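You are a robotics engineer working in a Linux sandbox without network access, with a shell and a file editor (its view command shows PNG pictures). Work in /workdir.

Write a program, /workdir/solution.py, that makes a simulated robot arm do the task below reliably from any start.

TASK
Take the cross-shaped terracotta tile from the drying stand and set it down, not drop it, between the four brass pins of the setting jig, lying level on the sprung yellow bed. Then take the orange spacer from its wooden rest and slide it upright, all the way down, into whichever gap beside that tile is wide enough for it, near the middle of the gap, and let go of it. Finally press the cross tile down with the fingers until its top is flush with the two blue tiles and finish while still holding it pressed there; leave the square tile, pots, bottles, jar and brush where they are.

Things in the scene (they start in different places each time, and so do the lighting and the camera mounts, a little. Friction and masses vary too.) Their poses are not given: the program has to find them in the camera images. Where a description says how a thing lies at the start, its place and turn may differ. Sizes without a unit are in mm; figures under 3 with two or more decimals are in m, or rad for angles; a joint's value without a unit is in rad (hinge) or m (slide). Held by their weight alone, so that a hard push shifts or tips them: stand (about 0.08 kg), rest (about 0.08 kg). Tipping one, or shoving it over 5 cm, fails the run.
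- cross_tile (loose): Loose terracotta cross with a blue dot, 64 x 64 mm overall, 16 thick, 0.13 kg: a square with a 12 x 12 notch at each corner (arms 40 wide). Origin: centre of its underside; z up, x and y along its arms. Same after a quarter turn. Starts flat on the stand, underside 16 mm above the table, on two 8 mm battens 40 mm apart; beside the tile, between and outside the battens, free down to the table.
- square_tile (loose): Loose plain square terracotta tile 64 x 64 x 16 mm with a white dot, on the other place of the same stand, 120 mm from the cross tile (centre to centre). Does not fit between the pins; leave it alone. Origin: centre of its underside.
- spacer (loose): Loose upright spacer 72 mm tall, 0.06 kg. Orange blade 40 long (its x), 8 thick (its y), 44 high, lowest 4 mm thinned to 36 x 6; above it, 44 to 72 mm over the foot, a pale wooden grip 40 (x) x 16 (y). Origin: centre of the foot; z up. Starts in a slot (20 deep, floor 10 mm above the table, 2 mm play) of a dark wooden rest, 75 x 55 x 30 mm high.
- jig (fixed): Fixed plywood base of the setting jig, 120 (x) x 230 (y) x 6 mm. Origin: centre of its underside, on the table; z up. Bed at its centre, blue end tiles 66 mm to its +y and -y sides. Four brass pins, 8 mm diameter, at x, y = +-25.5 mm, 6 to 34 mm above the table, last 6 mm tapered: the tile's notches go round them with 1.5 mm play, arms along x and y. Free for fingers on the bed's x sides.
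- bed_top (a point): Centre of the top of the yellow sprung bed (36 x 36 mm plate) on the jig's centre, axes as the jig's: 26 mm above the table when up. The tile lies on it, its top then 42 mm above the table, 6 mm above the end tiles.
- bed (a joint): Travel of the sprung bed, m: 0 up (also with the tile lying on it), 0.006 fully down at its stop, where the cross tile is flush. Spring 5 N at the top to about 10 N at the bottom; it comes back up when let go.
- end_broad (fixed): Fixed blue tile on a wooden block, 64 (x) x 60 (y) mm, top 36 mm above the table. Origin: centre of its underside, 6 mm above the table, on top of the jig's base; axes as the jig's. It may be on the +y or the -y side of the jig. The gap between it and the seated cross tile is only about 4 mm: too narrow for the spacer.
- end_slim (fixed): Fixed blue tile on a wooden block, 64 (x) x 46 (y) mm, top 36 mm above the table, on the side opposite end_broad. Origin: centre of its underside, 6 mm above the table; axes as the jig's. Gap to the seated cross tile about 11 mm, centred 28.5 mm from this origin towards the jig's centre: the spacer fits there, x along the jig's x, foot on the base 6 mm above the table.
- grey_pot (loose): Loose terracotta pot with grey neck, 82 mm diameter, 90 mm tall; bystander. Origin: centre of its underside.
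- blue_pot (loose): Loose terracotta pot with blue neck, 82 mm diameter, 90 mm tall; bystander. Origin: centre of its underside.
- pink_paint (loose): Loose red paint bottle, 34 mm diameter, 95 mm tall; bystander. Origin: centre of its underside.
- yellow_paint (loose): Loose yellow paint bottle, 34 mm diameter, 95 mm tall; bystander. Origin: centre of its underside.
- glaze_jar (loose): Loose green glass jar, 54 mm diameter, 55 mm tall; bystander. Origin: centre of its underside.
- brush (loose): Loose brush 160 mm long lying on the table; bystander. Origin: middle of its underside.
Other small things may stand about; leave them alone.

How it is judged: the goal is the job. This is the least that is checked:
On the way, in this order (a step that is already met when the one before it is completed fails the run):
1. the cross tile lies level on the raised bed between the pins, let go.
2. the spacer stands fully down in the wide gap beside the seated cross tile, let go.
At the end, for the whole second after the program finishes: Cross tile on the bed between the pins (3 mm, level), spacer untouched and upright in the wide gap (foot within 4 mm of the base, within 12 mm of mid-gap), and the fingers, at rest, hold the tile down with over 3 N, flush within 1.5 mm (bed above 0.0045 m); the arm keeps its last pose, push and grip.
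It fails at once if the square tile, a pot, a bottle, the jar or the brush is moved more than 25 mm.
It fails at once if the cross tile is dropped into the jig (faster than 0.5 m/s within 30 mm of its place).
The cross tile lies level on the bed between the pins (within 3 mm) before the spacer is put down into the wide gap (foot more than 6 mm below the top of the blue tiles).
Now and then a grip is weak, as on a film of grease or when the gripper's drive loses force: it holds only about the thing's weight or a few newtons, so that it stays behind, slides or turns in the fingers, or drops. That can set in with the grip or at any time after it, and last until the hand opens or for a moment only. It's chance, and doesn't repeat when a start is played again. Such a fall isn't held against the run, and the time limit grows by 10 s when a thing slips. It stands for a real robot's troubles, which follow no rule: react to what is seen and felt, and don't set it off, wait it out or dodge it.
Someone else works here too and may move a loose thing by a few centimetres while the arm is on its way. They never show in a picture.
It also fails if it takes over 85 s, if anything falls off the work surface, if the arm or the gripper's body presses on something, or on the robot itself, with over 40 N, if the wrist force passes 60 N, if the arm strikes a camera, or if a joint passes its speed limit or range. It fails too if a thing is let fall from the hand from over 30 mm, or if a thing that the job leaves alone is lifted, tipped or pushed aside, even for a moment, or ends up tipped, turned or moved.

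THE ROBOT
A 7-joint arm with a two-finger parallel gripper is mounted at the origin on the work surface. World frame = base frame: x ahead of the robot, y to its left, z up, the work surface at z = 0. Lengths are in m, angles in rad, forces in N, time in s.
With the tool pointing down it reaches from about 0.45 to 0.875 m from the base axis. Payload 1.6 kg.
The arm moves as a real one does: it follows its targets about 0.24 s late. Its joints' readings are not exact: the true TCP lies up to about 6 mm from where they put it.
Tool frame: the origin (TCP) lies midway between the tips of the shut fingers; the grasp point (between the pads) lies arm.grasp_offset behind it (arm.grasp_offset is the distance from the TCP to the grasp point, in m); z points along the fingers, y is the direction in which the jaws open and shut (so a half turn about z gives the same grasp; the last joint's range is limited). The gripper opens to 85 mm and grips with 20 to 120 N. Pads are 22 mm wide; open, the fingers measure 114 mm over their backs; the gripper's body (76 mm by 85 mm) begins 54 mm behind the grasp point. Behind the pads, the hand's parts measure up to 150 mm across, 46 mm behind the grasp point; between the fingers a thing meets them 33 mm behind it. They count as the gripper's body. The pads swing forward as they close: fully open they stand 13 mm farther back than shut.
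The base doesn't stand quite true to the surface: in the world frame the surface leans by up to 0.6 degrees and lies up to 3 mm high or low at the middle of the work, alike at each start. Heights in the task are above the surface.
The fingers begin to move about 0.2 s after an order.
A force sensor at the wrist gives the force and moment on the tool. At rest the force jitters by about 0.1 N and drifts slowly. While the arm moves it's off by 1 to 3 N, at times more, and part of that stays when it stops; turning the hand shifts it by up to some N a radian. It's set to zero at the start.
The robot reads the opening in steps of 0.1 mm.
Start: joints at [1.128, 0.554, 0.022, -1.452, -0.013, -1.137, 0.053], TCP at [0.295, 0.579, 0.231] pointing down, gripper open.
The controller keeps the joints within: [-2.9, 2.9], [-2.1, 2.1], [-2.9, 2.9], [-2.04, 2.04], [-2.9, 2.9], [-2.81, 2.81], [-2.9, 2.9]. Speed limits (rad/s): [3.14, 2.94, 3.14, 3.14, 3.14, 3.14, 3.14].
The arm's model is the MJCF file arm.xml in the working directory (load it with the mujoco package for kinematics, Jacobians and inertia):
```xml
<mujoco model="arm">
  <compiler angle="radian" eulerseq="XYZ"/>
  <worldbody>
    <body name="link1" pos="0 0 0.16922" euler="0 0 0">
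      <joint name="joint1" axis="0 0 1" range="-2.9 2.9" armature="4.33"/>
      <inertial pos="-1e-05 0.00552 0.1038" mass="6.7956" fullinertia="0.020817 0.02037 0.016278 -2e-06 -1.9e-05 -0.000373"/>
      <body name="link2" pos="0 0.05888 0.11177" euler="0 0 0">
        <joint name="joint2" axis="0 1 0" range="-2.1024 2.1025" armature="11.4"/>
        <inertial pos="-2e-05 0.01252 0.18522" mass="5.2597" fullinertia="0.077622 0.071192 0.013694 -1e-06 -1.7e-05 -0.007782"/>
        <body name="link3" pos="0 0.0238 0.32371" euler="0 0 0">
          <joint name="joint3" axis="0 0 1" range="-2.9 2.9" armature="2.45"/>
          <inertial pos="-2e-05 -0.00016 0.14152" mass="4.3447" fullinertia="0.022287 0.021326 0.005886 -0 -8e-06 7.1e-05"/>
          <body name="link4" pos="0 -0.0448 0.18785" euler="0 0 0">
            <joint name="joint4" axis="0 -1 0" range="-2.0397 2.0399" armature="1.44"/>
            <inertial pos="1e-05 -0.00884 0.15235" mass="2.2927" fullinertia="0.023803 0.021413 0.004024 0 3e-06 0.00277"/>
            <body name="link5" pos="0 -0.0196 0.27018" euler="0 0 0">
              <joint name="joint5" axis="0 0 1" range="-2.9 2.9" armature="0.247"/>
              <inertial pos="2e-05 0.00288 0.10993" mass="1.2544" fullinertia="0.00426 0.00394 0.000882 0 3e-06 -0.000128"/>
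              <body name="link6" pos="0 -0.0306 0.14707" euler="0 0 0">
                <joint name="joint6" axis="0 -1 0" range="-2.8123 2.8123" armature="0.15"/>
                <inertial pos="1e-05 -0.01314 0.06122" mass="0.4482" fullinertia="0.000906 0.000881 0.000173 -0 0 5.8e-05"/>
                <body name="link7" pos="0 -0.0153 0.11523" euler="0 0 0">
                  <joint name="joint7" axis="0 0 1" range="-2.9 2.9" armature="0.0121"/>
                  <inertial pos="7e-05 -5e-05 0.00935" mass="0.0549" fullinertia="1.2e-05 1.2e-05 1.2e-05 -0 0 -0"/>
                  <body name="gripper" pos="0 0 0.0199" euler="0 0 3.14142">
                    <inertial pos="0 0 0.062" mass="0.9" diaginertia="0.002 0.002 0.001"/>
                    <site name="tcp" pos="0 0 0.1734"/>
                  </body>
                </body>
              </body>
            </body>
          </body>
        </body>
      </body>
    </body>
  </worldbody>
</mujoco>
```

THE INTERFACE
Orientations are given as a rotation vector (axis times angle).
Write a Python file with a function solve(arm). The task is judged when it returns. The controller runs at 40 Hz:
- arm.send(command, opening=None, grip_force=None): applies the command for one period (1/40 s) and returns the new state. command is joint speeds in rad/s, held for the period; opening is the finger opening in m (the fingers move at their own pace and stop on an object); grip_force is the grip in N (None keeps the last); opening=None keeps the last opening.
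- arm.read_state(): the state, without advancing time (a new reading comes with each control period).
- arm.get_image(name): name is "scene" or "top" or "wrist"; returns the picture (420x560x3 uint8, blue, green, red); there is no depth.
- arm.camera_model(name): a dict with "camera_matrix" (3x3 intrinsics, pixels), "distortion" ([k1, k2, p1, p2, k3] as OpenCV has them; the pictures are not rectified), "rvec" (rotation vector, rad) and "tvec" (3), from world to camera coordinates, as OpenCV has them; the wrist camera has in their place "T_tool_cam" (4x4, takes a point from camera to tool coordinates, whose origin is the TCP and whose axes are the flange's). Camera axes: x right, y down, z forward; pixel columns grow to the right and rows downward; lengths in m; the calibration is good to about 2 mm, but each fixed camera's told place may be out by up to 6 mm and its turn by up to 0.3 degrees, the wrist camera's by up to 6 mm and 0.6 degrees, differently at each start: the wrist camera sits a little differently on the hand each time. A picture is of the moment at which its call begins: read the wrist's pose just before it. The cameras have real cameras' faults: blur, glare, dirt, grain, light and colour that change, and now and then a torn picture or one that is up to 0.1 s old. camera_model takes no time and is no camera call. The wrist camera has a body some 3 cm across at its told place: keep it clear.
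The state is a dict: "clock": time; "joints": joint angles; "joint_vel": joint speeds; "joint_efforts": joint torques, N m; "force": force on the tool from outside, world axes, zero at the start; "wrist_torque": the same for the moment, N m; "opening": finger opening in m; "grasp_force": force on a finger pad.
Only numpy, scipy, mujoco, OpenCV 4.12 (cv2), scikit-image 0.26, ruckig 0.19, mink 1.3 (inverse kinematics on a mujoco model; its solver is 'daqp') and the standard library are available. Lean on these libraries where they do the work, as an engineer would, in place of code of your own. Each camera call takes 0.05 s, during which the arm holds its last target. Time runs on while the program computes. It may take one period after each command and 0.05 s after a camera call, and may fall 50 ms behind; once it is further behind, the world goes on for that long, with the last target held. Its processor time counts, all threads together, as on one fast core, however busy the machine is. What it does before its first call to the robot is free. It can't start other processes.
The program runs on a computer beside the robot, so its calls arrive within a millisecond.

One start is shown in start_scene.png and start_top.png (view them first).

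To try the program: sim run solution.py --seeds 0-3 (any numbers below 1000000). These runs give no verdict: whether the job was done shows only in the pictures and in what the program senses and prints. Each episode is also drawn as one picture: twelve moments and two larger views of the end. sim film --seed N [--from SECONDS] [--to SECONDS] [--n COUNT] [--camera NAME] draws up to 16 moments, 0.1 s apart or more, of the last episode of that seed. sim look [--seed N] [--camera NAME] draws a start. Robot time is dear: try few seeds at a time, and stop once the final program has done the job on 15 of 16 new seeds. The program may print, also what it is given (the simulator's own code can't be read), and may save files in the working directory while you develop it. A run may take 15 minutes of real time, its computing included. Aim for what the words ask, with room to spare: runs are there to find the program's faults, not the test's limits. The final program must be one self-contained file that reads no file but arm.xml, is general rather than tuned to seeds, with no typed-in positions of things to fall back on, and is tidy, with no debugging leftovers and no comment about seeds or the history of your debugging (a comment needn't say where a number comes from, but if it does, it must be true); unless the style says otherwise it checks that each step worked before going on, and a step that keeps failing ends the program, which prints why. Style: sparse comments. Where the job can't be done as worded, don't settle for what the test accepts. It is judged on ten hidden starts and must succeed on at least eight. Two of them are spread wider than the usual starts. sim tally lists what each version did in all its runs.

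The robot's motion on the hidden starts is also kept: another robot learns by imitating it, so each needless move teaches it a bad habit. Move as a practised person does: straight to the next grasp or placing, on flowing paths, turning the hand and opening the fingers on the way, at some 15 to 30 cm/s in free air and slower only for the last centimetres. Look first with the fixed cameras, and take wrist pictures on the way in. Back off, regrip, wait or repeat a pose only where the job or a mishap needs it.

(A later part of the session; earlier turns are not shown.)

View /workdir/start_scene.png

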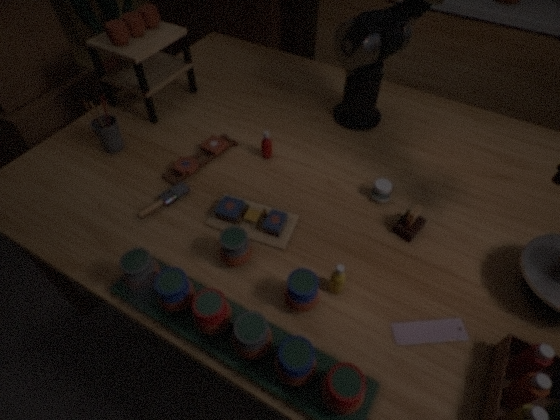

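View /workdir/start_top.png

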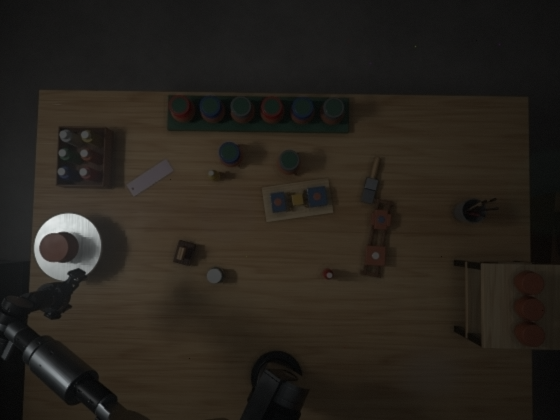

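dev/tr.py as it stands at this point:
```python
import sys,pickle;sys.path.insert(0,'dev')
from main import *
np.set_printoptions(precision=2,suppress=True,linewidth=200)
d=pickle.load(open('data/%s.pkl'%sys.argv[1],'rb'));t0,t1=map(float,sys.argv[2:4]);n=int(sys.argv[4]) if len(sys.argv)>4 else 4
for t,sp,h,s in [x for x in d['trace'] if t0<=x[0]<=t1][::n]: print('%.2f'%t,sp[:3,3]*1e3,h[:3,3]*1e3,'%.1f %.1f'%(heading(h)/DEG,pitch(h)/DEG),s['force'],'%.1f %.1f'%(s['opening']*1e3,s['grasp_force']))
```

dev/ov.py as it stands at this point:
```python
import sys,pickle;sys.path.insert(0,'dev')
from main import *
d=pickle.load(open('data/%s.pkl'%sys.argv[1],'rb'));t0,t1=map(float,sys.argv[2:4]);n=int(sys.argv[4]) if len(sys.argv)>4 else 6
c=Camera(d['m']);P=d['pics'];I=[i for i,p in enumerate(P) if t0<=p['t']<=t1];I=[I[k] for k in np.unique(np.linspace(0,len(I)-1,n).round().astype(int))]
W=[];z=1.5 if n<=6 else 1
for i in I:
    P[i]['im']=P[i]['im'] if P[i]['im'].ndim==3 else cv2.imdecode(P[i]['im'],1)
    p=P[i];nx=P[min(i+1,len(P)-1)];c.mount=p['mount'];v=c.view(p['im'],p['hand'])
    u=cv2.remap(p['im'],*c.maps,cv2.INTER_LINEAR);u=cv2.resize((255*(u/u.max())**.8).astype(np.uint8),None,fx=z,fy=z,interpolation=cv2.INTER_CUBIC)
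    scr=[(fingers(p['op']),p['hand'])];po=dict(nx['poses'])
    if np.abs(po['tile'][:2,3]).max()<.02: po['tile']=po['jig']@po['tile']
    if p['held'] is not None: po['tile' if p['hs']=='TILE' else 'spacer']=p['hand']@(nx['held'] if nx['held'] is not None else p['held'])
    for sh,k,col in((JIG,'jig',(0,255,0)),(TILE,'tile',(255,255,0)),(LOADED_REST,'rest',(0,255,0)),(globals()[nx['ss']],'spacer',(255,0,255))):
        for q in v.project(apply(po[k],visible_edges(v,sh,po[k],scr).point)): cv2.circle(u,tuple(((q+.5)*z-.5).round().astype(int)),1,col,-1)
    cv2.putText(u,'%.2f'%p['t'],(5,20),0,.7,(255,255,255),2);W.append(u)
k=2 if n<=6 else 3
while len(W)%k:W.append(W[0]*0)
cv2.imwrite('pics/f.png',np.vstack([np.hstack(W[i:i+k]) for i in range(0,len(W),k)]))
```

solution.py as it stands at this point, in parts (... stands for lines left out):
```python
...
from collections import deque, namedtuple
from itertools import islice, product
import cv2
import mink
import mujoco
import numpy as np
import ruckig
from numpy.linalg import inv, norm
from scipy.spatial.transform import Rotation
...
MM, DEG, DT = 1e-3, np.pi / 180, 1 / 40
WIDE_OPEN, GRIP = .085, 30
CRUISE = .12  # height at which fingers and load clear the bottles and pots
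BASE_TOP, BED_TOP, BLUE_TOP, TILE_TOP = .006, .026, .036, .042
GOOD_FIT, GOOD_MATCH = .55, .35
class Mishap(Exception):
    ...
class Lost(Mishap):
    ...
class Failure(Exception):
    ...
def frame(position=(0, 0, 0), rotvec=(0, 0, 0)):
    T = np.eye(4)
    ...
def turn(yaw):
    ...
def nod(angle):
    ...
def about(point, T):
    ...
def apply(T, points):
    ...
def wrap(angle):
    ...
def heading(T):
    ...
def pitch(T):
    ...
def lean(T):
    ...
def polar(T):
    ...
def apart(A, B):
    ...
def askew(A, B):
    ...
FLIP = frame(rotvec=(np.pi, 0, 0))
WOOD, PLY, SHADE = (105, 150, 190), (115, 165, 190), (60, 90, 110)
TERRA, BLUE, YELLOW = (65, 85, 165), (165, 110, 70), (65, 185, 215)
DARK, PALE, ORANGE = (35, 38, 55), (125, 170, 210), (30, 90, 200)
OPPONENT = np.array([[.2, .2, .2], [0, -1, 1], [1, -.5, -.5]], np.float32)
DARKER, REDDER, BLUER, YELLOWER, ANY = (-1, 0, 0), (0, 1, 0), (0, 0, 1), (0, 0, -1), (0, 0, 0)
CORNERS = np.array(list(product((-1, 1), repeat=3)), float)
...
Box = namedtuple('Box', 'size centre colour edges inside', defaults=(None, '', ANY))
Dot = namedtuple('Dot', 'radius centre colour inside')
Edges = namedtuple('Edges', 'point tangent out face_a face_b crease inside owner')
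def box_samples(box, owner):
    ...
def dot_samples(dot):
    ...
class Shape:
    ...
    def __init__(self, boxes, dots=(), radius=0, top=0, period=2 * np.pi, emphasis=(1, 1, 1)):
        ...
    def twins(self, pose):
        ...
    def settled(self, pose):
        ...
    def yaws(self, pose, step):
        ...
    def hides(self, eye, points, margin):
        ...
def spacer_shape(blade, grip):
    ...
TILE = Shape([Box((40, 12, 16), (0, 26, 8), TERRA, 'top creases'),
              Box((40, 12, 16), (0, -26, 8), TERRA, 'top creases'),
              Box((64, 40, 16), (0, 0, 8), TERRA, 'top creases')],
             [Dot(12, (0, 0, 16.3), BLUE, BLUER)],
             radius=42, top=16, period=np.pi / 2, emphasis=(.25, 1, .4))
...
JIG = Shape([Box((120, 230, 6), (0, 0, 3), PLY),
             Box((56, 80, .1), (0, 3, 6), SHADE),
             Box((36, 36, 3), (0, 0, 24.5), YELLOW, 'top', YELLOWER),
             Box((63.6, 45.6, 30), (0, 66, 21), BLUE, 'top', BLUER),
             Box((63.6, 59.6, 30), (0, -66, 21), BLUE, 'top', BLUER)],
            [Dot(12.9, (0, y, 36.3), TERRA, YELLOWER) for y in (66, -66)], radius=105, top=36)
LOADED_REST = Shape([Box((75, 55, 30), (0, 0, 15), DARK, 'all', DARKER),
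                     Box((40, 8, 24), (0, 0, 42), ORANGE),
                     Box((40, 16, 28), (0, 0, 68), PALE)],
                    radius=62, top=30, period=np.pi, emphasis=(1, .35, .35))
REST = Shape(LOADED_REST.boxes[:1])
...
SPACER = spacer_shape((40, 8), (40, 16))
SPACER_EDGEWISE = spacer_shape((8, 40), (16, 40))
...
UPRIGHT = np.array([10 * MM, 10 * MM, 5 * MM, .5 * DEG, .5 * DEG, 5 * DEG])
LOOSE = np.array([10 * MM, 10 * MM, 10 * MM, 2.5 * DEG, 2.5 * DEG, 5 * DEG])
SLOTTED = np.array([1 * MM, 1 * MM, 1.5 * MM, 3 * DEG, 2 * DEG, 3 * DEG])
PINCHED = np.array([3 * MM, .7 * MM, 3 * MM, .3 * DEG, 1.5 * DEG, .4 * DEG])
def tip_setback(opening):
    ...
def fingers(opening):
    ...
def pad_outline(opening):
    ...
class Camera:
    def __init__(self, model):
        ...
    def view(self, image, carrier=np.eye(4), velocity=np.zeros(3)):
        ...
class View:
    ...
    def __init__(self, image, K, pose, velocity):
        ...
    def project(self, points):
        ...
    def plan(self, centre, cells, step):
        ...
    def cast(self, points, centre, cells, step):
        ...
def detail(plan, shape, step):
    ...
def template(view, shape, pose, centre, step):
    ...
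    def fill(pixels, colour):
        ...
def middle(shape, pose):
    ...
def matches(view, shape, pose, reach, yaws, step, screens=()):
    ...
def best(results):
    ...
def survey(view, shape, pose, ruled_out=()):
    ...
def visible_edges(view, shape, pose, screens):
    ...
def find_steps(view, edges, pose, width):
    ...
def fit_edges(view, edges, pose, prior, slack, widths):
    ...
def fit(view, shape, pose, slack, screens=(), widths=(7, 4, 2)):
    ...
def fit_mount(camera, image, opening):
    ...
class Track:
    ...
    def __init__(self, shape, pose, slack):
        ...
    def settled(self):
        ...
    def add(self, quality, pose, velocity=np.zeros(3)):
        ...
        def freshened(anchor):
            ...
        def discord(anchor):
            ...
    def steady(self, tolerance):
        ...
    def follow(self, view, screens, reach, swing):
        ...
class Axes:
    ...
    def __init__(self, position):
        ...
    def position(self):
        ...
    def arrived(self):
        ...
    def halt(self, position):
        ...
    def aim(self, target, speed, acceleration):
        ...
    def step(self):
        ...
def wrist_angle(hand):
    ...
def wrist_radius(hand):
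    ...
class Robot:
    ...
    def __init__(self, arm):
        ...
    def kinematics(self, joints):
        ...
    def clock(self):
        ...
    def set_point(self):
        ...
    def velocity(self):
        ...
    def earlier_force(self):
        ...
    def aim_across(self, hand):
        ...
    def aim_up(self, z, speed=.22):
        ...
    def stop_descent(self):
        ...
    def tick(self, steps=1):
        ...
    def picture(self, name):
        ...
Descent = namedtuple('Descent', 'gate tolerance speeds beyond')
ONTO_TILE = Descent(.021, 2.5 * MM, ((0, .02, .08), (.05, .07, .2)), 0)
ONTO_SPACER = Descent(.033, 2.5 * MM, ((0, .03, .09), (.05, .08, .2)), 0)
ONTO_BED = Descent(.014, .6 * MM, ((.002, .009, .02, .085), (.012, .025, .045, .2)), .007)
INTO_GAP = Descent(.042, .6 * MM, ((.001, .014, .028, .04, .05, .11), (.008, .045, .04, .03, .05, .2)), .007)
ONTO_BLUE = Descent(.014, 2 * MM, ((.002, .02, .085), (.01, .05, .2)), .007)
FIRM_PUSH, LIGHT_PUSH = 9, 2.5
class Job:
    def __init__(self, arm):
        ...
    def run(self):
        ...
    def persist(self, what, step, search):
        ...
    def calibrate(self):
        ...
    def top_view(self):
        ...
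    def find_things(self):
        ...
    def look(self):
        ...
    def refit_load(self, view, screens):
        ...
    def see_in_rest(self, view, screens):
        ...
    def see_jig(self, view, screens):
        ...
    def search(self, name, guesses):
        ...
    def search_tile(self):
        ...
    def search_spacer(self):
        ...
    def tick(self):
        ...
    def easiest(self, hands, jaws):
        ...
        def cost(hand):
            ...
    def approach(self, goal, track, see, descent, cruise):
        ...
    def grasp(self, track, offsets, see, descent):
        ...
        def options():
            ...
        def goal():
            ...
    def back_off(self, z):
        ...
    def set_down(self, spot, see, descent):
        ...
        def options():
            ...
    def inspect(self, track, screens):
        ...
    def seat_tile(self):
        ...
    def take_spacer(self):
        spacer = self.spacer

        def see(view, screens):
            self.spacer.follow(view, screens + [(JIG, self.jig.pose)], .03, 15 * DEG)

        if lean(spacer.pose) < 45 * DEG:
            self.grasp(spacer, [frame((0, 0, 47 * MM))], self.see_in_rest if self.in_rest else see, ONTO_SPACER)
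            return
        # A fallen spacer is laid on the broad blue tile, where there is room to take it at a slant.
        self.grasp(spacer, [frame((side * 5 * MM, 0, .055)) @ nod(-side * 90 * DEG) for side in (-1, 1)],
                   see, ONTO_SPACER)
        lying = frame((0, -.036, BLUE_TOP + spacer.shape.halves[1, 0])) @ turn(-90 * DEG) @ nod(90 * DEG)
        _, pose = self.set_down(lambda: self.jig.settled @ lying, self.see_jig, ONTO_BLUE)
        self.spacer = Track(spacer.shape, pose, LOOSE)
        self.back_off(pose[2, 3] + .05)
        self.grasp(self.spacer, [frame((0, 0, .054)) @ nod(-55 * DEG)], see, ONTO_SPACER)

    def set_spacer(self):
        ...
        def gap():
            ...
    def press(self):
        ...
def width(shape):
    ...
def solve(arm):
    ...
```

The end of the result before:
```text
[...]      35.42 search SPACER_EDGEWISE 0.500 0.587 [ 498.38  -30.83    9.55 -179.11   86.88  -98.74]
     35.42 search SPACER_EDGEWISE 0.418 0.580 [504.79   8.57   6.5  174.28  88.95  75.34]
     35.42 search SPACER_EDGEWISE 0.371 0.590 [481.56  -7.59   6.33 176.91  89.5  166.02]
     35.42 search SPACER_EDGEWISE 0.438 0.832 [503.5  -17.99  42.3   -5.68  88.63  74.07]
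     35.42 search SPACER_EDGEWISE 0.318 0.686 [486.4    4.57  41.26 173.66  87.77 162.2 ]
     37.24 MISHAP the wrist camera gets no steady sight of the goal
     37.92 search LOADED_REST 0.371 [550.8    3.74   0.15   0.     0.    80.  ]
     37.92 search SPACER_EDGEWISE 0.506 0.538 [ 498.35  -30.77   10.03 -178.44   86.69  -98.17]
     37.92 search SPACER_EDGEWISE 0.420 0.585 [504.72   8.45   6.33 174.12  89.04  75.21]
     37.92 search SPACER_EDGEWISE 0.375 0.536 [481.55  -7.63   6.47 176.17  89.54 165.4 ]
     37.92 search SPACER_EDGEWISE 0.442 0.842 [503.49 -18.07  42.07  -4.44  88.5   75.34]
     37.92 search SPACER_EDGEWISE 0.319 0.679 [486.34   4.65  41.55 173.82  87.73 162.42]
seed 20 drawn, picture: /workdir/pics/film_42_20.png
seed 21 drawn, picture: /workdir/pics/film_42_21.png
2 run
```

```bash
cd /workdir; awk '$1>17 && $1<21' data/r23392286913.txt | grep -v search; echo; awk '$1>18 && $1<32' data/r23417873837.txt | grep -v search | grep -v "see JIG\|see TILE"; python dev/tr.py r23417873837 18 32 16; python dev/ov.py r23417873837 18.2 31.4 12; cp pics/f.png pics/z.png; python dev/ov.py r23392286913 17.1 22.5 4
```

View /workdir/pics/z.png

View /workdir/pics/f.png

```text
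 17.62 match SPACER_EDGEWISE 0.227 [ 498.43  -49.5    44.78 -180.     87.5    90.14]
 17.62 see SPACER_EDGEWISE 0 [ 525.94  -39.5    44.78 -175.53   87.49   94.61]
 17.80 match SPACER_EDGEWISE 0.231 [ 498.43  -49.5    44.78 -180.     87.5    90.14]
 17.80 see SPACER_EDGEWISE 0 [ 525.94  -39.5    44.78 -175.53   87.49   94.61]
 17.98 match SPACER_EDGEWISE 0.233 [ 500.93  -52.     44.78 -180.     87.5    90.14]
 17.98 see SPACER_EDGEWISE 0 [ 525.94  -39.5    44.78 -175.53   87.49   94.61]
 18.15 match SPACER_EDGEWISE 0.227 [ 495.71  -57.35   44.78 -180.     87.5    97.64]
 18.15 see SPACER_EDGEWISE 0 [ 525.94  -39.5    44.78 -175.53   87.49   94.61]
 18.32 match SPACER_EDGEWISE 0.229 [ 495.71  -62.35   44.78 -180.     87.5    97.64]
 18.32 see SPACER_EDGEWISE 0 [ 525.94  -39.5    44.78 -175.53   87.49   94.61]
 18.50 match SPACER_EDGEWISE 0.251 [ 500.93  -62.     44.78 -180.     87.5    90.14]
 18.50 see SPACER_EDGEWISE 0 [ 525.94  -39.5    44.78 -175.53   87.49   94.61]
 18.68 match SPACER_EDGEWISE 0.223 [ 498.43  -62.     44.78 -180.     87.5    90.14]
 18.68 see SPACER_EDGEWISE 0 [ 525.94  -39.5    44.78 -175.53   87.49   94.61]
 18.85 match SPACER_EDGEWISE 0.273 [ 555.93  -64.5    44.78 -180.     87.5    90.14]
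 18.85 see SPACER_EDGEWISE 0 [ 525.94  -39.5    44.78 -175.53   87.49   94.61]
 19.02 match SPACER_EDGEWISE 0.293 [ 555.93  -67.     44.78 -180.     87.5    90.14]
 19.02 see SPACER_EDGEWISE 0 [ 525.94  -39.5    44.78 -175.53   87.49   94.61]
 19.20 match SPACER_EDGEWISE 0.307 [ 555.93  -67.     44.78 -180.     87.5    90.14]
 19.20 see SPACER_EDGEWISE 0 [ 525.94  -39.5    44.78 -175.53   87.49   94.61]
 19.38 match SPACER_EDGEWISE 0.304 [ 553.43  -19.5    44.78 -180.     87.5    90.14]
 19.38 see SPACER_EDGEWISE 0 [ 525.94  -39.5    44.78 -175.53   87.49   94.61]
 19.55 match SPACER_EDGEWISE 0.298 [ 553.43  -19.5    44.78 -180.     87.5    90.14]
 19.55 see SPACER_EDGEWISE 0 [ 525.94  -39.5    44.78 -175.53   87.49   94.61]
 19.73 match SPACER_EDGEWISE 0.286 [ 553.43  -32.     44.78 -180.     87.5    90.14]
 19.73 see SPACER_EDGEWISE 0 [ 525.94  -39.5    44.78 -175.53   87.49   94.61]
 19.90 match SPACER_EDGEWISE 0.283 [ 553.43  -67.     44.78 -180.     87.5    90.14]
 19.90 see SPACER_EDGEWISE 0 [ 525.94  -39.5    44.78 -175.53   87.49   94.61]
 20.07 match SPACER_EDGEWISE 0.283 [ 553.43  -39.5    44.78 -180.     87.5    90.14]
 20.07 see SPACER_EDGEWISE 0 [ 525.94  -39.5    44.78 -175.53   87.49   94.61]
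 20.25 match SPACER_EDGEWISE 0.282 [ 553.43  -39.5    44.78 -180.     87.5    90.14]
 20.25 see SPACER_EDGEWISE 0 [ 525.94  -39.5    44.78 -175.53   87.49   94.61]
 20.43 match SPACER_EDGEWISE 0.281 [ 553.43  -64.5    44.78 -180.     87.5    90.14]
 20.43 see SPACER_EDGEWISE 0 [ 525.94  -39.5    44.78 -175.53   87.49   94.61]
 20.55 MISHAP the wrist camera gets no steady sight of the goal

 18.49 match SPACER_EDGEWISE 0.616 [585.74 139.58   6.51 180.    89.93  72.9 ]
 18.49 see SPACER_EDGEWISE 0.518 [ 585.41  139.13    5.5  -114.34   89.77  138.7 ]
 18.67 match SPACER_EDGEWISE 0.628 [585.41 139.13   5.5  180.    89.9   73.04]
 18.67 see SPACER_EDGEWISE 0.525 [ 585.08  139.25    5.21 -141.22   89.6   111.99]
 18.84 match SPACER_EDGEWISE 0.628 [ 585.18  139.16    5.43 -180.     89.8    73.13]
 18.84 see SPACER_EDGEWISE 0.463 [ 585.5   138.82    4.87   -7.19   89.3  -114.22]
 19.02 match SPACER_EDGEWISE 0.620 [ 585.41  139.13    5.5  -180.     89.9    73.04]
 19.02 see SPACER_EDGEWISE 0.467 [ 585.73  138.45    4.7   -18.2    89.46 -125.77]
 19.19 match SPACER_EDGEWISE 0.639 [ 585.28  138.95    5.23    0.     89.79 -107.  ]
 19.19 see SPACER_EDGEWISE 0.504 [ 585.55  137.61    2.93  -36.23   89.82 -144.52]
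 19.37 match SPACER_EDGEWISE 0.639 [ 585.42  138.64    4.85    0.     89.67 -107.3 ]
 19.37 see SPACER_EDGEWISE 0.545 [ 586.06  138.13    4.53   -5.14   88.54 -112.49]
 19.54 match SPACER_EDGEWISE 0.639 [ 585.77  138.29    4.78   -0.     89.39 -107.46]
 19.54 see SPACER_EDGEWISE 0.663 [ 585.86  137.84    3.53  -10.75   89.06 -118.45]
 19.72 match SPACER_EDGEWISE 0.650 [ 585.8   137.95    4.11   -0.     89.28 -107.63]
 19.72 see SPACER_EDGEWISE 0.605 [ 586.28  138.37    5.16   -0.83   87.55 -107.61]
 19.89 match SPACER_EDGEWISE 0.639 [ 585.96  137.98    4.03    0.     88.81 -107.52]
 19.89 see SPACER_EDGEWISE 0.542 [ 586.32  138.33    4.85   -0.78   87.15 -107.59]
 20.07 match SPACER_EDGEWISE 0.625 [ 586.19  138.24    4.85   -0.     88.05 -107.08]
 20.07 see SPACER_EDGEWISE 0.590 [ 586.15  138.36    4.62   -0.91   86.65 -107.71]
 20.24 match SPACER_EDGEWISE 0.601 [ 586.24  138.35    5.04    0.     87.35 -106.81]
 20.24 see SPACER_EDGEWISE 0.645 [ 585.21  137.58   -2.81   -0.99   87.53 -107.42]
 20.42 match SPACER_EDGEWISE 0.599 [ 586.23  138.36    5.05   -0.     87.34 -106.79]
 20.42 see SPACER_EDGEWISE 0.542 [ 586.12  138.22    1.98   -0.75   86.69 -108.04]
 20.59 match SPACER_EDGEWISE 0.604 [ 585.97  138.28    4.89    0.     86.92 -106.81]
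 20.59 see SPACER_EDGEWISE 0.625 [ 585.09  138.04    4.05   -3.51   88.32 -109.72]
 20.77 match SPACER_EDGEWISE 0.583 [ 585.54  138.12    5.06   -0.     87.11 -106.62]
 20.77 see SPACER_EDGEWISE 0.516 [ 585.75  138.1     4.74   -6.17   88.27 -113.33]
 20.94 match SPACER_EDGEWISE 0.606 [ 585.61  138.04    4.36   -0.     87.91 -106.8 ]
 20.94 see SPACER_EDGEWISE 0.569 [ 585.99  138.45    3.6    -2.56   86.66 -110.  ]
 21.47 gripped 0.039 34.025
 21.49 see SPACER_EDGEWISE 0.539 [ 53.87  -1.53   2.56   1.31 -87.31  -1.12]
 21.49 match JIG 0.092 [477.74 -54.33  -0.01   0.     0.   169.32]
 21.67 see SPACER_EDGEWISE 0.529 [ 54.01  -1.52   2.8    1.87 -87.34  -1.66]
 21.67 match JIG 0.093 [477.74 -54.33  -0.01   0.     0.   169.32]
 21.84 see SPACER_EDGEWISE 0.591 [ 54.33  -2.03   3.48   2.07 -87.66  -1.85]
 21.84 match JIG 0.031 [510.24 -39.33  -0.01   0.     0.   169.32]
 22.02 see SPACER_EDGEWISE 0.654 [ 54.58   0.29   3.96   2.37 -87.76  -2.28]
 22.02 match JIG 0.045 [500.24 -39.33  -0.01   0.     0.   169.32]
 22.19 see SPACER_EDGEWISE 0.841 [ 54.58   0.32   4.03   2.2  -87.8   -2.13]
 22.19 match JIG 0.219 [497.74 -51.83  -0.01   0.     0.   169.32]
 22.37 see SPACER_EDGEWISE 0.838 [ 54.55   0.37   3.84   2.33 -87.72  -2.24]
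 22.37 match JIG 0.224 [497.74 -51.83  -0.01   0.     0.   169.32]
 22.54 see SPACER_EDGEWISE 0.772 [ 54.47   0.28   4.09   1.11 -88.01  -1.11]
 22.54 match JIG 0.108 [497.74 -49.33  -0.01   0.     0.   169.32]
 22.72 see SPACER_EDGEWISE 0.759 [ 54.41   0.28   4.06   2.07 -88.14  -1.99]
 22.72 match JIG 0.085 [500.24 -46.83  -0.01   0.     0.   169.32]
 22.89 see SPACER_EDGEWISE 0.797 [ 54.31   0.27   3.75   0.4  -87.7   -0.37]
 22.89 match JIG 0.099 [510.24 -49.33  -0.01   0.     0.   169.32]
 23.07 see SPACER_EDGEWISE 0.759 [ 54.48   0.25   3.95   0.39 -87.65  -0.32]
 23.07 match JIG 0.203 [507.74 -51.83  -0.01   0.     0.   169.32]
 23.24 see SPACER_EDGEWISE 0.759 [ 54.55   0.23   4.04   0.62 -87.66  -0.55]
 23.24 match JIG 0.276 [505.24 -51.83  -0.01   0.     0.   169.32]
 23.42 see SPACER_EDGEWISE 0.700 [ 54.53   0.15   3.62   0.44 -87.2   -0.38]
 23.42 match JIG 0.437 [497.74 -51.83  -0.01   0.     0.   169.32]
 23.59 see SPACER_EDGEWISE 0.661 [ 54.46  -0.33   3.82   1.31 -87.96  -1.25]
 23.77 see SPACER_EDGEWISE 0.571 [ 54.44   0.09   4.2    1.61 -88.85  -1.54]
 23.77 match JIG 0.449 [489.11 -49.09   0.61   0.     0.   169.39]
 23.94 see SPACER_EDGEWISE 0.695 [ 54.39   0.21   3.97   0.8  -88.27  -0.74]
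 24.12 see SPACER_EDGEWISE 0.754 [ 54.12   0.2    3.82   0.05 -88.62  -0.09]
 24.29 see SPACER_EDGEWISE 0.751 [ 54.24   0.22   4.16  -0.27 -88.72   0.31]
 24.47 see SPACER_EDGEWISE 0.724 [ 54.26   0.22   4.43   2.91 -89.28  -2.82]
 24.47 match JIG 0.225 [496.04 -51.72   0.06   0.     0.   169.36]
 24.64 see SPACER_EDGEWISE 0.745 [ 54.34   0.24   4.39   5.67 -89.26  -5.6 ]
 24.64 match JIG 0.183 [496.04 -54.22   0.06   0.     0.   169.36]
 24.82 see SPACER_EDGEWISE 0.771 [ 54.58   0.24   4.86   3.45 -89.36  -3.38]
 24.99 see SPACER_EDGEWISE 0.546 [ 54.53   0.21   4.89   8.04 -89.63  -7.9 ]
 24.99 match JIG 0.191 [493.65 -66.73   0.06   0.     0.   169.38]
 25.17 see SPACER_EDGEWISE 0.478 [ 54.47   0.19   4.76  10.58 -89.58 -10.45]
 25.17 match JIG 0.186 [493.54 -66.73   0.04   0.     0.   169.36]
 25.34 see SPACER_EDGEWISE 0.397 [ 54.37   0.17   4.22   6.28 -89.21  -6.14]
 25.34 match JIG 0.195 [493.51 -64.25   0.15   0.     0.   169.33]
 25.52 see SPACER_EDGEWISE 0.574 [ 54.58   0.2    4.23   1.23 -87.36  -1.15]
 25.52 match JIG 0.207 [493.61 -66.76   0.37   0.     0.   169.29]
 26.34 touch -1.508 [-1.35  0.95 10.83]
 26.34 held [ 54.56   0.2    4.85   5.86 -89.47  -5.75] jig [496.11 -51.76   0.15  -0.01  -0.   169.28]
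 27.39 match SPACER_EDGEWISE 0.183 [ 527.78  -38.9    42.45    0.    -89.98 -100.61]
 27.39 see SPACER_EDGEWISE 0 [ 502.78  -16.4    42.45   67.71  -89.95 -168.32]
 27.57 match SPACER_EDGEWISE 0.183 [ 530.28  -36.4    42.45    0.    -89.98 -100.61]
 27.57 see SPACER_EDGEWISE 0 [ 502.78  -16.4    42.45   67.71  -89.95 -168.32]
 27.74 match SPACER_EDGEWISE 0.211 [ 530.28  -33.9    42.45    0.    -89.98 -100.61]
 27.74 see SPACER_EDGEWISE 0 [ 502.78  -16.4    42.45   67.71  -89.95 -168.32]
 27.92 match SPACER_EDGEWISE 0.223 [ 530.28  -36.4    42.45    0.    -89.98 -100.61]
 27.92 see SPACER_EDGEWISE 0 [ 502.78  -16.4    42.45   67.71  -89.95 -168.32]
 28.09 match SPACER_EDGEWISE 0.221 [ 532.78  -36.4    42.45    0.    -89.98 -100.61]
 28.09 see SPACER_EDGEWISE 0 [ 502.78  -16.4    42.45   67.71  -89.95 -168.32]
 28.27 match SPACER_EDGEWISE 0.156 [ 475.28  -46.4    42.45    0.    -89.98 -100.61]
 28.27 see SPACER_EDGEWISE 0 [ 502.78  -16.4    42.45   67.71  -89.95 -168.32]
 28.44 match SPACER_EDGEWISE 0.167 [ 497.71    7.4    42.45    0.    -89.98 -108.11]
 28.44 see SPACER_EDGEWISE 0 [ 502.78  -16.4    42.45   67.71  -89.95 -168.32]
 28.62 match SPACER_EDGEWISE 0.000 [ 454.11  -37.45   42.45    0.    -89.98 -130.61]
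 28.62 see SPACER_EDGEWISE 0 [ 502.78  -16.4    42.45   67.71  -89.95 -168.32]
 28.79 match SPACER_EDGEWISE 0.000 [ 454.11  -37.45   42.45    0.    -89.98 -130.61]
 28.79 see SPACER_EDGEWISE 0 [ 502.78  -16.4    42.45   67.71  -89.95 -168.32]
 28.97 match SPACER_EDGEWISE 0.000 [ 454.11  -37.45   42.45    0.    -89.98 -130.61]
 28.97 see SPACER_EDGEWISE 0 [ 502.78  -16.4    42.45   67.71  -89.95 -168.32]
 29.14 match SPACER_EDGEWISE 0.000 [ 454.11  -37.45   42.45    0.    -89.98 -130.61]
 29.14 see SPACER_EDGEWISE 0 [ 502.78  -16.4    42.45   67.71  -89.95 -168.32]
 29.32 match SPACER_EDGEWISE 0.000 [ 454.11  -37.45   42.45    0.    -89.98 -130.61]
 29.32 see SPACER_EDGEWISE 0 [ 502.78  -16.4    42.45   67.71  -89.95 -168.32]
 29.49 match SPACER_EDGEWISE 0.000 [ 454.11  -37.45   42.45    0.    -89.98 -130.61]
 29.49 see SPACER_EDGEWISE 0 [ 502.78  -16.4    42.45   67.71  -89.95 -168.32]
 29.67 match SPACER_EDGEWISE 0.000 [ 454.11  -37.45   42.45    0.    -89.98 -130.61]
 29.67 see SPACER_EDGEWISE 0 [ 502.78  -16.4    42.45   67.71  -89.95 -168.32]
 29.84 match SPACER_EDGEWISE 0.000 [ 454.11  -37.45   42.45    0.    -89.98 -130.61]
 29.84 see SPACER_EDGEWISE 0 [ 502.78  -16.4    42.45   67.71  -89.95 -168.32]
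 30.02 match SPACER_EDGEWISE 0.000 [ 454.11  -37.45   42.45    0.    -89.98 -130.61]
 30.02 see SPACER_EDGEWISE 0 [ 502.78  -16.4    42.45   67.71  -89.95 -168.32]
 30.19 match SPACER_EDGEWISE 0.000 [ 454.11  -37.45   42.45    0.    -89.98 -130.61]
 30.19 see SPACER_EDGEWISE 0 [ 502.78  -16.4    42.45   67.71  -89.95 -168.32]
 30.37 match SPACER_EDGEWISE 0.000 [ 454.11  -37.45   42.45    0.    -89.98 -130.61]
 30.37 see SPACER_EDGEWISE 0 [ 502.78  -16.4    42.45   67.71  -89.95 -168.32]
 30.54 match SPACER_EDGEWISE 0.000 [ 454.11  -37.45   42.45    0.    -89.98 -130.61]
 30.54 see SPACER_EDGEWISE 0 [ 502.78  -16.4    42.45   67.71  -89.95 -168.32]
 30.72 match SPACER_EDGEWISE 0.000 [ 454.11  -37.45   42.45    0.    -89.98 -130.61]
 30.72 see SPACER_EDGEWISE 0 [ 502.78  -16.4    42.45   67.71  -89.95 -168.32]
 30.89 match SPACER_EDGEWISE 0.000 [ 454.11  -37.45   42.45    0.    -89.98 -130.61]
 30.89 see SPACER_EDGEWISE 0 [ 502.78  -16.4    42.45   67.71  -89.95 -168.32]
 31.07 match SPACER_EDGEWISE 0.000 [ 454.11  -37.45   42.45    0.    -89.98 -130.61]
 31.07 see SPACER_EDGEWISE 0 [ 502.78  -16.4    42.45   67.71  -89.95 -168.32]
 31.24 match SPACER_EDGEWISE 0.000 [ 454.11  -37.45   42.45    0.    -89.98 -130.61]
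 31.24 see SPACER_EDGEWISE 0 [ 502.78  -16.4    42.45   67.71  -89.95 -168.32]
 31.42 match SPACER_EDGEWISE 0.000 [ 454.11  -37.45   42.45    0.    -89.98 -130.61]
 31.42 see SPACER_EDGEWISE 0 [ 502.78  -16.4    42.45   67.71  -89.95 -168.32]
 31.49 MISHAP the wrist camera gets no steady sight of the goal
18.00 [555.4   87.81 150.  ] [556.35  84.68 150.49] -10.7 -0.1 [ 0.84 -1.    0.09] 85.0 0.0
18.92 [568.65  86.46 130.66] [564.81  87.61 140.81] -5.6 -0.1 [ 0.24 -1.11 -0.23] 68.0 0.0
19.47 [568.46  86.   130.  ] [569.29  87.67 129.95] 30.9 0.0 [ 1.15 -0.6  -0.21] 68.0 0.0
20.02 [568.85  85.37  59.7 ] [571.18  85.85 102.22] 67.4 0.6 [ 1.44 -0.44  1.71] 68.0 0.0
20.57 [569.5   85.38  14.71] [570.64  85.99  29.63] 73.1 2.4 [ 0.58 -0.13 -0.22] 68.0 0.0
21.12 [568.89  85.21   1.36] [569.57  85.96   3.71] 73.4 2.8 [0.4  0.29 0.34] 68.0 0.0
21.57 [568.89  85.21   2.29] [569.52  85.96   1.95] 72.8 2.3 [-0.49  1.27  8.54] 39.2 34.0
22.12 [567.77  83.43  97.13] [569.54  84.67  51.28] 72.7 2.5 [-0.09 -1.3   0.28] 39.2 33.1
22.67 [512.75  36.86 120.  ] [536.48  47.79 120.8 ] 59.1 -1.6 [ 0.52 -0.7  -0.54] 39.2 33.0
23.22 [511.18  36.39 120.  ] [512.87  36.15 122.16] 17.4 -2.3 [-0.4   0.22 -0.57] 39.2 33.0
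23.77 [512.52  36.7  120.  ] [512.72  36.15 122.58] -26.7 -2.5 [-0.03 -0.71 -1.28] 39.2 33.0
24.37 [512.21  36.56 115.03] [513.58  36.78 122.5 ] -74.9 -2.0 [-1.14 -1.33 -0.95] 39.2 33.0
24.92 [511.95  36.44  57.32] [513.42  37.27  71.76] -99.4 -1.2 [-2.07  0.1   1.12] 39.2 33.0
25.47 [511.76  36.79  43.66] [512.59  36.85  49.56] -100.7 -0.7 [-0.84 -1.73 -0.11] 39.2 33.0
25.92 [512.01  37.02  38.78] [512.65  37.09  41.49] -100.7 -0.5 [-1.24 -0.71 -0.33] 39.2 33.0
26.32 [512.06  37.05  34.78] [512.71  37.18  37.28] -100.7 -0.5 [-1.5  -1.36 -0.39] 39.2 33.0
26.72 [512.06  37.05  38.94] [512.64  37.13  36.83] -100.8 -0.5 [-1.69 -1.03 -0.13] 55.9 0.0
27.12 [512.06  37.05  76.25] [512.16  36.3   54.76] -100.8 -0.5 [-1.37 -1.13  0.37] 56.0 0.0
27.57 [512.41  36.86  97.78] [513.16  37.05  90.37] -100.7 -0.4 [-1.55 -1.48 -0.26] 56.0 0.0
28.17 [512.39  36.86 130.  ] [511.53  37.75 128.18] -79.4 12.5 [-0.24 -0.   -0.69] 68.0 0.0
28.72 [512.39  36.86 130.  ] [513.03  35.7  128.91] -35.1 32.8 [-0.66 -0.97 -0.51] 68.0 0.0
29.27 [512.39  36.86 130.  ] [512.75  36.46 129.94] 8.9 34.7 [-1.39 -1.03  0.56] 68.0 0.0
29.82 [512.39  36.86 130.  ] [512.57  36.12 129.57] 52.8 34.9 [-0.55 -1.02  0.12] 68.0 0.0
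30.37 [512.39  36.86 130.  ] [513.12  36.98 130.58] 78.2 34.9 [-0.44 -0.81 -0.4 ] 68.0 0.0
30.97 [512.19  36.79 130.  ] [512.87  36.9  130.22] 79.4 35.0 [ 0.01 -1.01 -0.17] 68.0 0.0
31.52 [512.15  36.59 130.01] [512.72  36.88 130.25] 79.4 35.0 [-0.13 -0.97 -0.03] 68.0 0.0
31.92 [512.16  36.5  149.8 ] [512.59  37.92 137.91] 79.6 33.3 [-0.37 -0.61  0.2 ] 68.0 0.0
```

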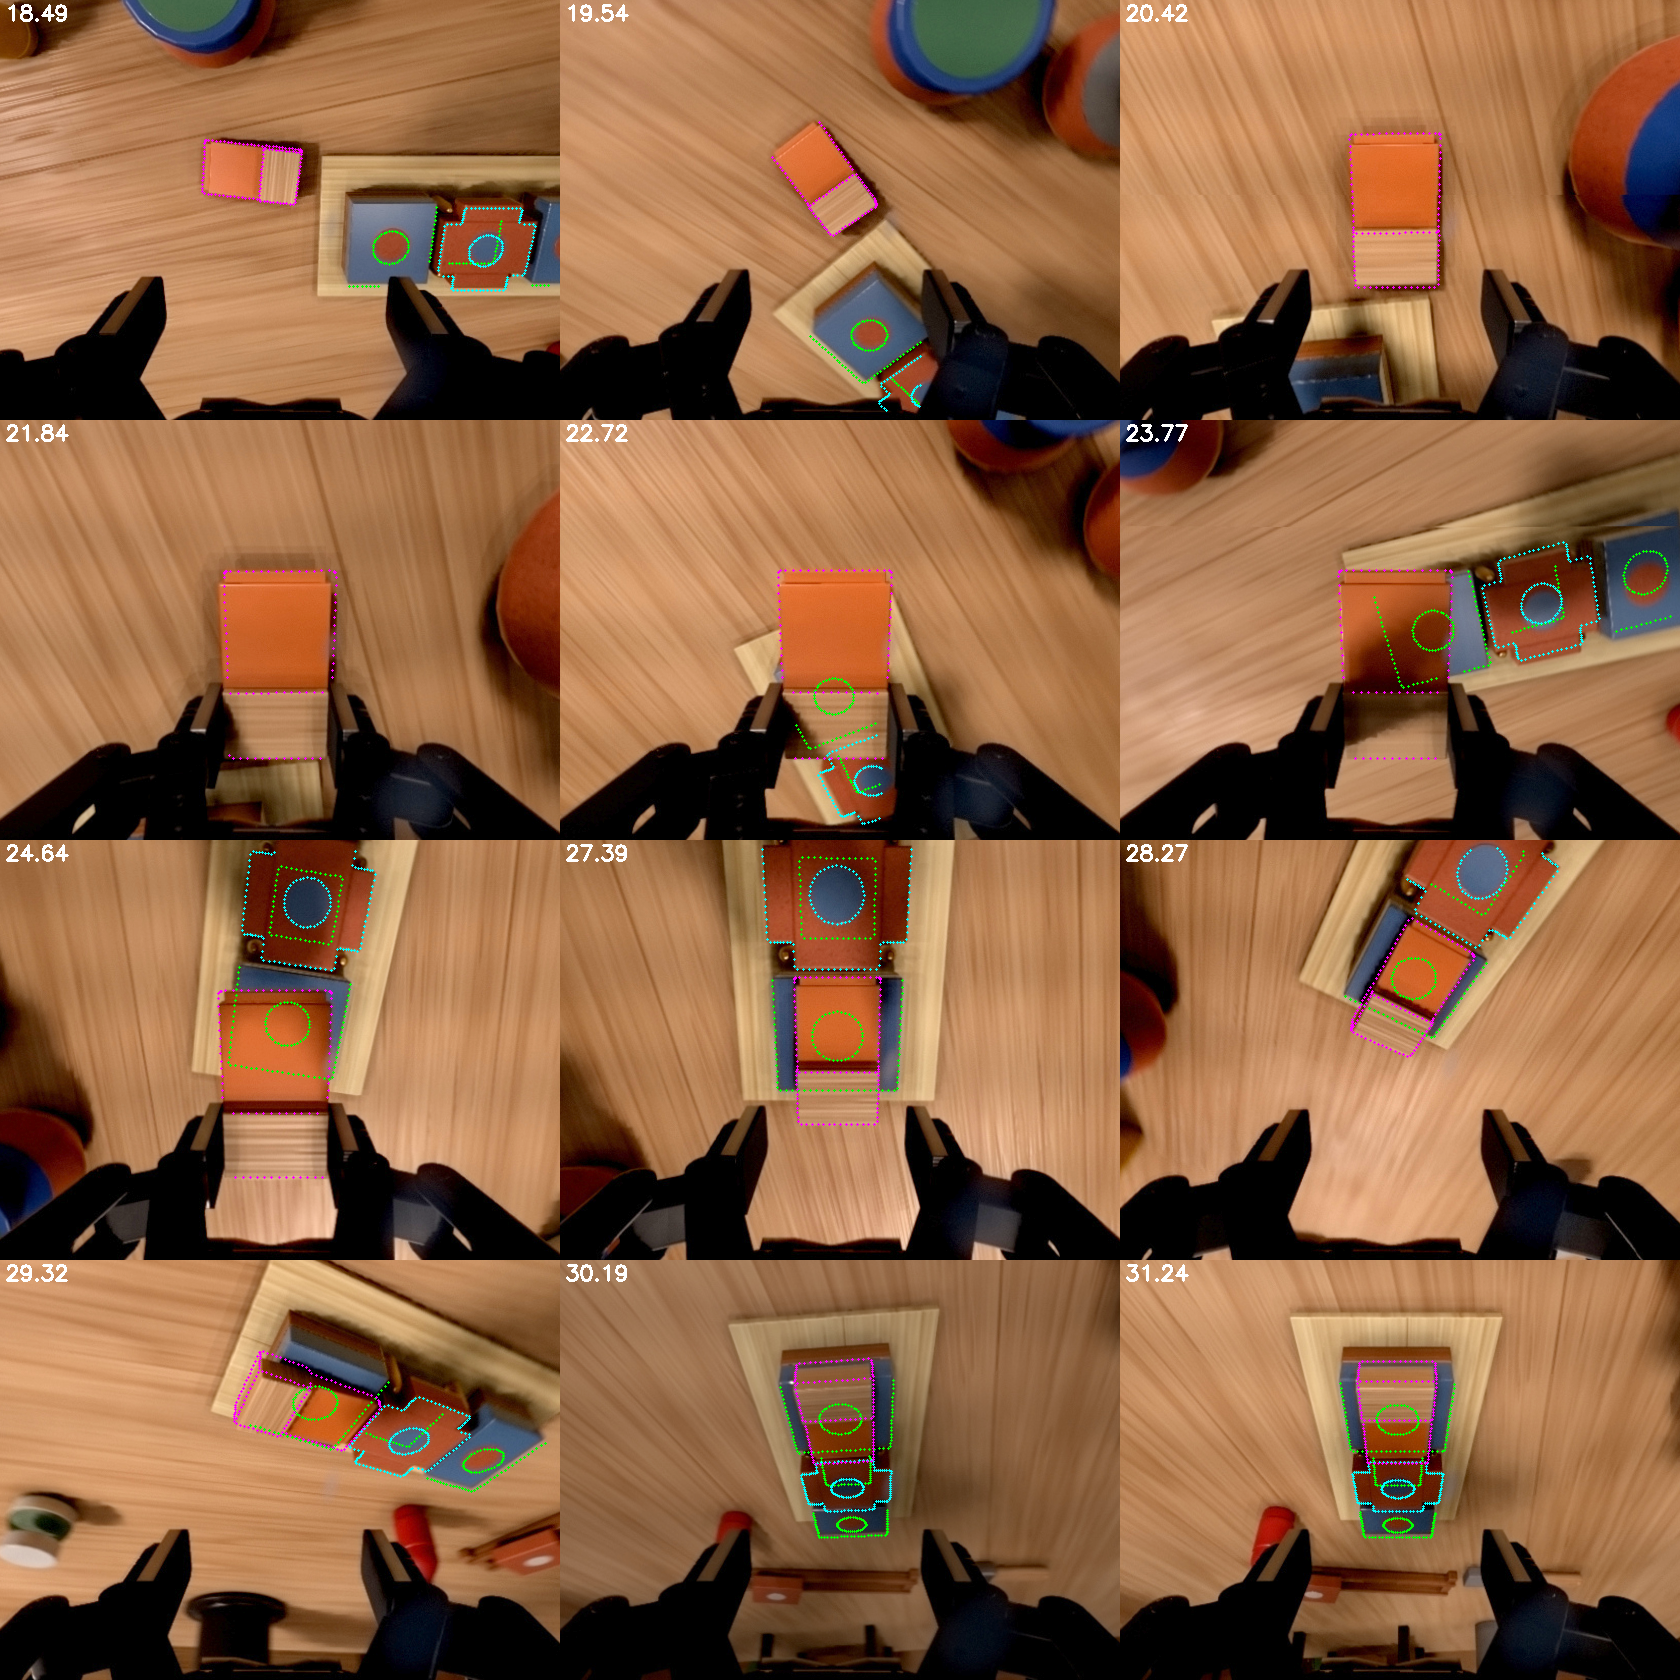

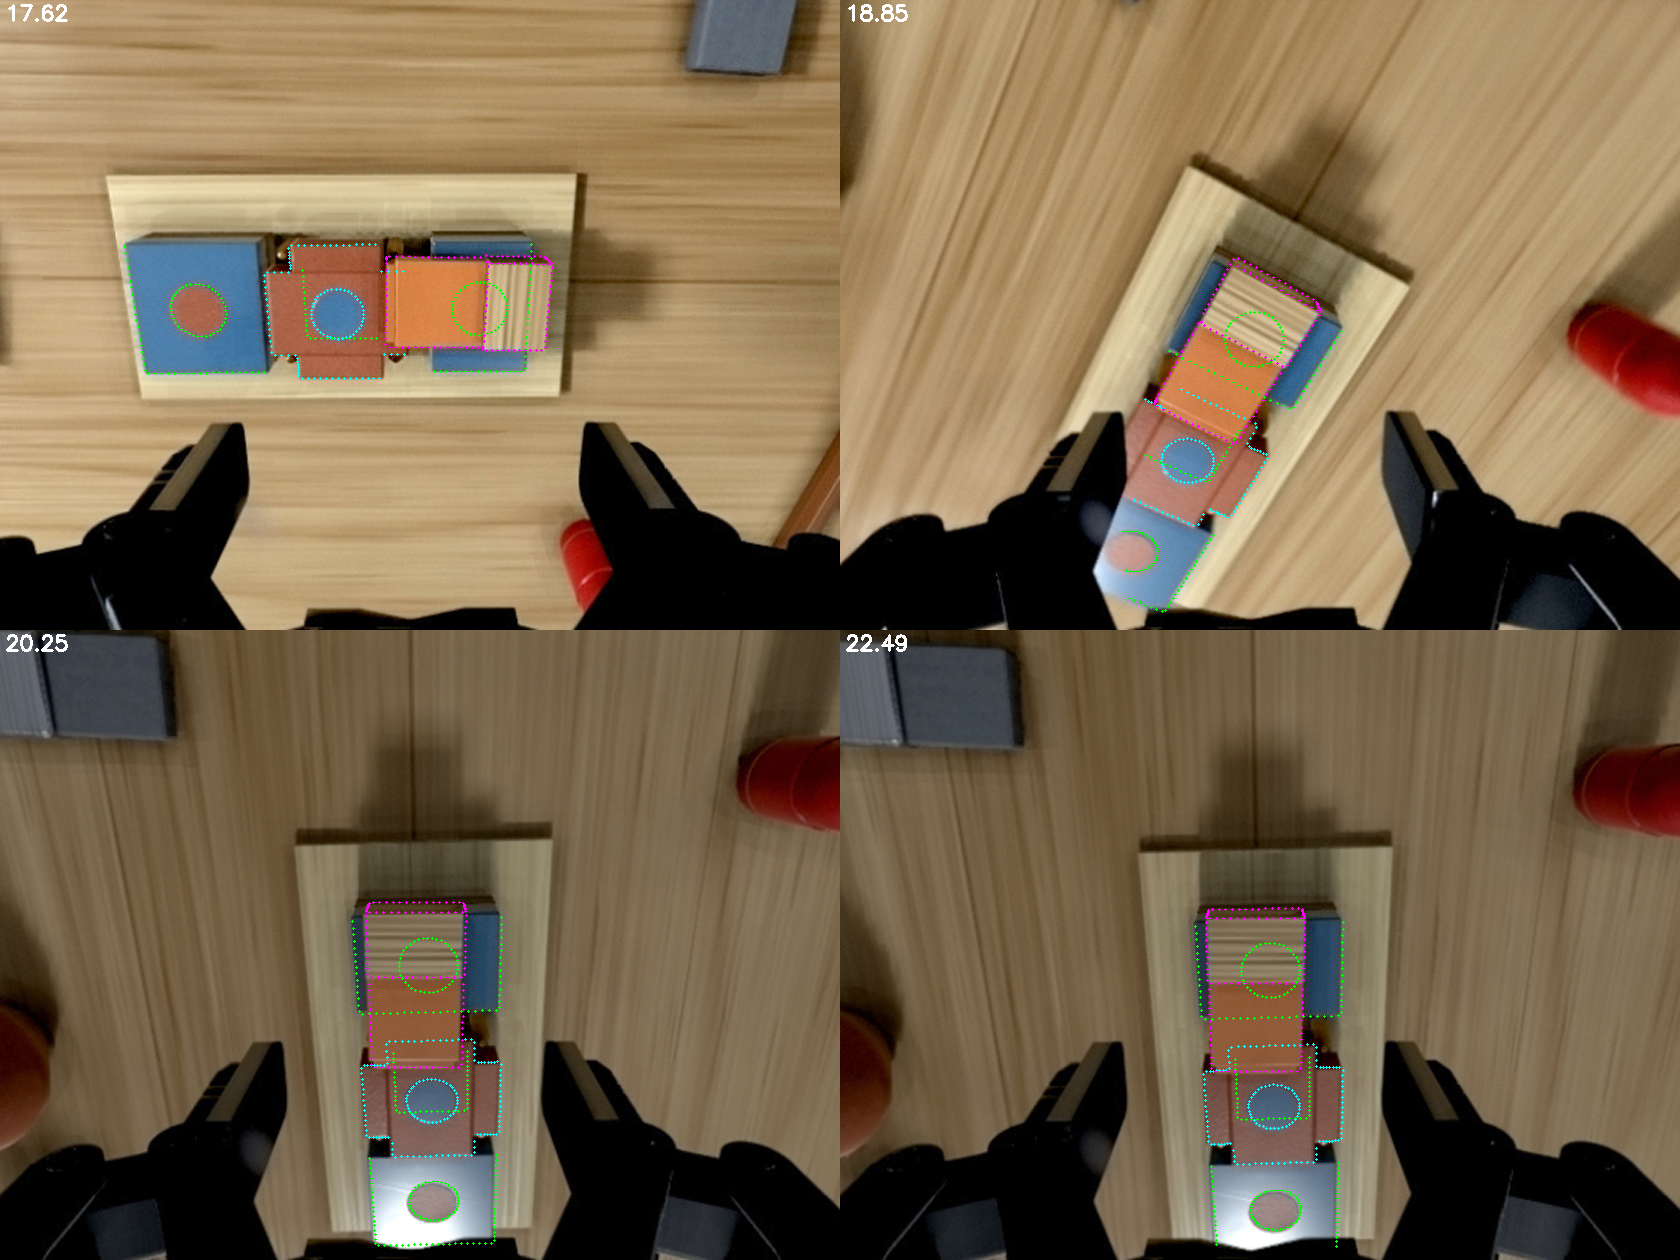

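```bash
cd /workdir; python - <<'E'
s=open('dev/main.py').read()
def rep(a,b):
    global s
    assert s.count(a)==1,(s.count(a),a); s=s.replace(a,b)
rep("self.spacer.follow(view, screens + [(JIG, self.jig.pose)], .03, 15 * DEG)","self.spacer.add(*fit(view, self.spacer.shape, self.spacer.settled, LYING, screens), view.velocity)")
rep("""        self.grasp(spacer, [frame((side * 5 * MM, 0, .055)) @ nod(-side * 90 * DEG) for side in (-1, 1)],
                   see, ONTO_SPACER)
""","""        offsets = [frame((side * 5 * MM, 0, .055)) @ nod(-side * 90 * DEG) for side in (1, -1)]
        if abs(wrap(polar(spacer.pose)[1] - np.arctan2(spacer.pose[1, 2], spacer.pose[0, 2]))) < 2.2:
            offsets.pop()
        self.grasp(spacer, offsets, see, ONTO_SPACER)
""")
rep("self.back_off(pose[2, 3] + .05)","self.back_off(pose[2, 3] + .03)")
open('dev/main.py','w').write(s)
E
(cat dev/main.py dev/hooks.py dev/drop.py; echo "WHAT='spacer'; WHEN=lambda j,t: t>1.5") > dev/rund.py; sim run dev/rund.py --seeds 20-21
```

```text
seed 20: ran (39.73 s, 0.93 s of it while the program computed)
  peaks (forces smoothed over 0.04 s; joint_speed as a share of its limit): {'wrist_N': 8.29, 'joint_speed': 0.58}
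  printed:
    16.1 s, trying to set the spacer: it slipped out of the fingers
    29.0 s, trying to set the spacer: the wrist camera gets no steady sight of the goal
    36.4 s, trying to set the spacer: the wrist camera gets no steady sight of the goal
    38.2 s, trying to set the spacer: the wrist camera gets no steady sight of the goal
    stopped: could not set the spacer in four tries
    r23551131665
     10.22 touch -0.306 [-0.31  0.28  2.69]
     10.67 inspect [  0.19  -0.33  25.9   -0.09   0.42 -90.09]
     15.59 DROP [530.16  64.66 168.5    0.03  -0.05   1.41]
     16.14 MISHAP it slipped out of the fingers
     17.19 search LOADED_REST 0.144 [ 640.8  -174.11   -0.25    0.      0.     10.  ]
     17.19 search SPACER_EDGEWISE 0.424 0.493 [512.29 -55.47  13.65   0.02  86.75 -89.09]
     17.19 search SPACER_EDGEWISE 0.314 0.704 [ 492.26  -78.46   12.83 -179.41   87.22  178.47]
     17.19 search SPACER_EDGEWISE 0.425 0.685 [ 524.68  -49.21   44.73 -175.65   88.2    92.65]
     28.96 MISHAP the wrist camera gets no steady sight of the goal
     36.38 MISHAP the wrist camera gets no steady sight of the goal
     38.18 MISHAP the wrist camera gets no steady sight of the goal
seed 21: stopped at 43.96 s: the force at the wrist passed 60 N (43.96 s, 1.27 s of it while the program computed)
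  peaks (forces smoothed over 0.04 s; joint_speed as a share of its limit): {'wrist_N': 60.69, 'joint_speed': 0.48}
  printed:
    16.6 s, trying to set the spacer: it slipped out of the fingers
    36.3 s, trying to set the spacer: the spacer does not stand on the base in the middle of the gap
    43.9 s: it caught on the way down
    Exception ignored in: <_io.TextIOWrapper mode='rw' encoding='UTF-8'>
    Traceback (most recent call last):
    BrokenPipeError: [Errno 32] Broken pipe
seed 20 drawn, picture: /workdir/pics/film_44_20.png
seed 21 drawn, picture: /workdir/pics/film_44_21.png
2 run
```

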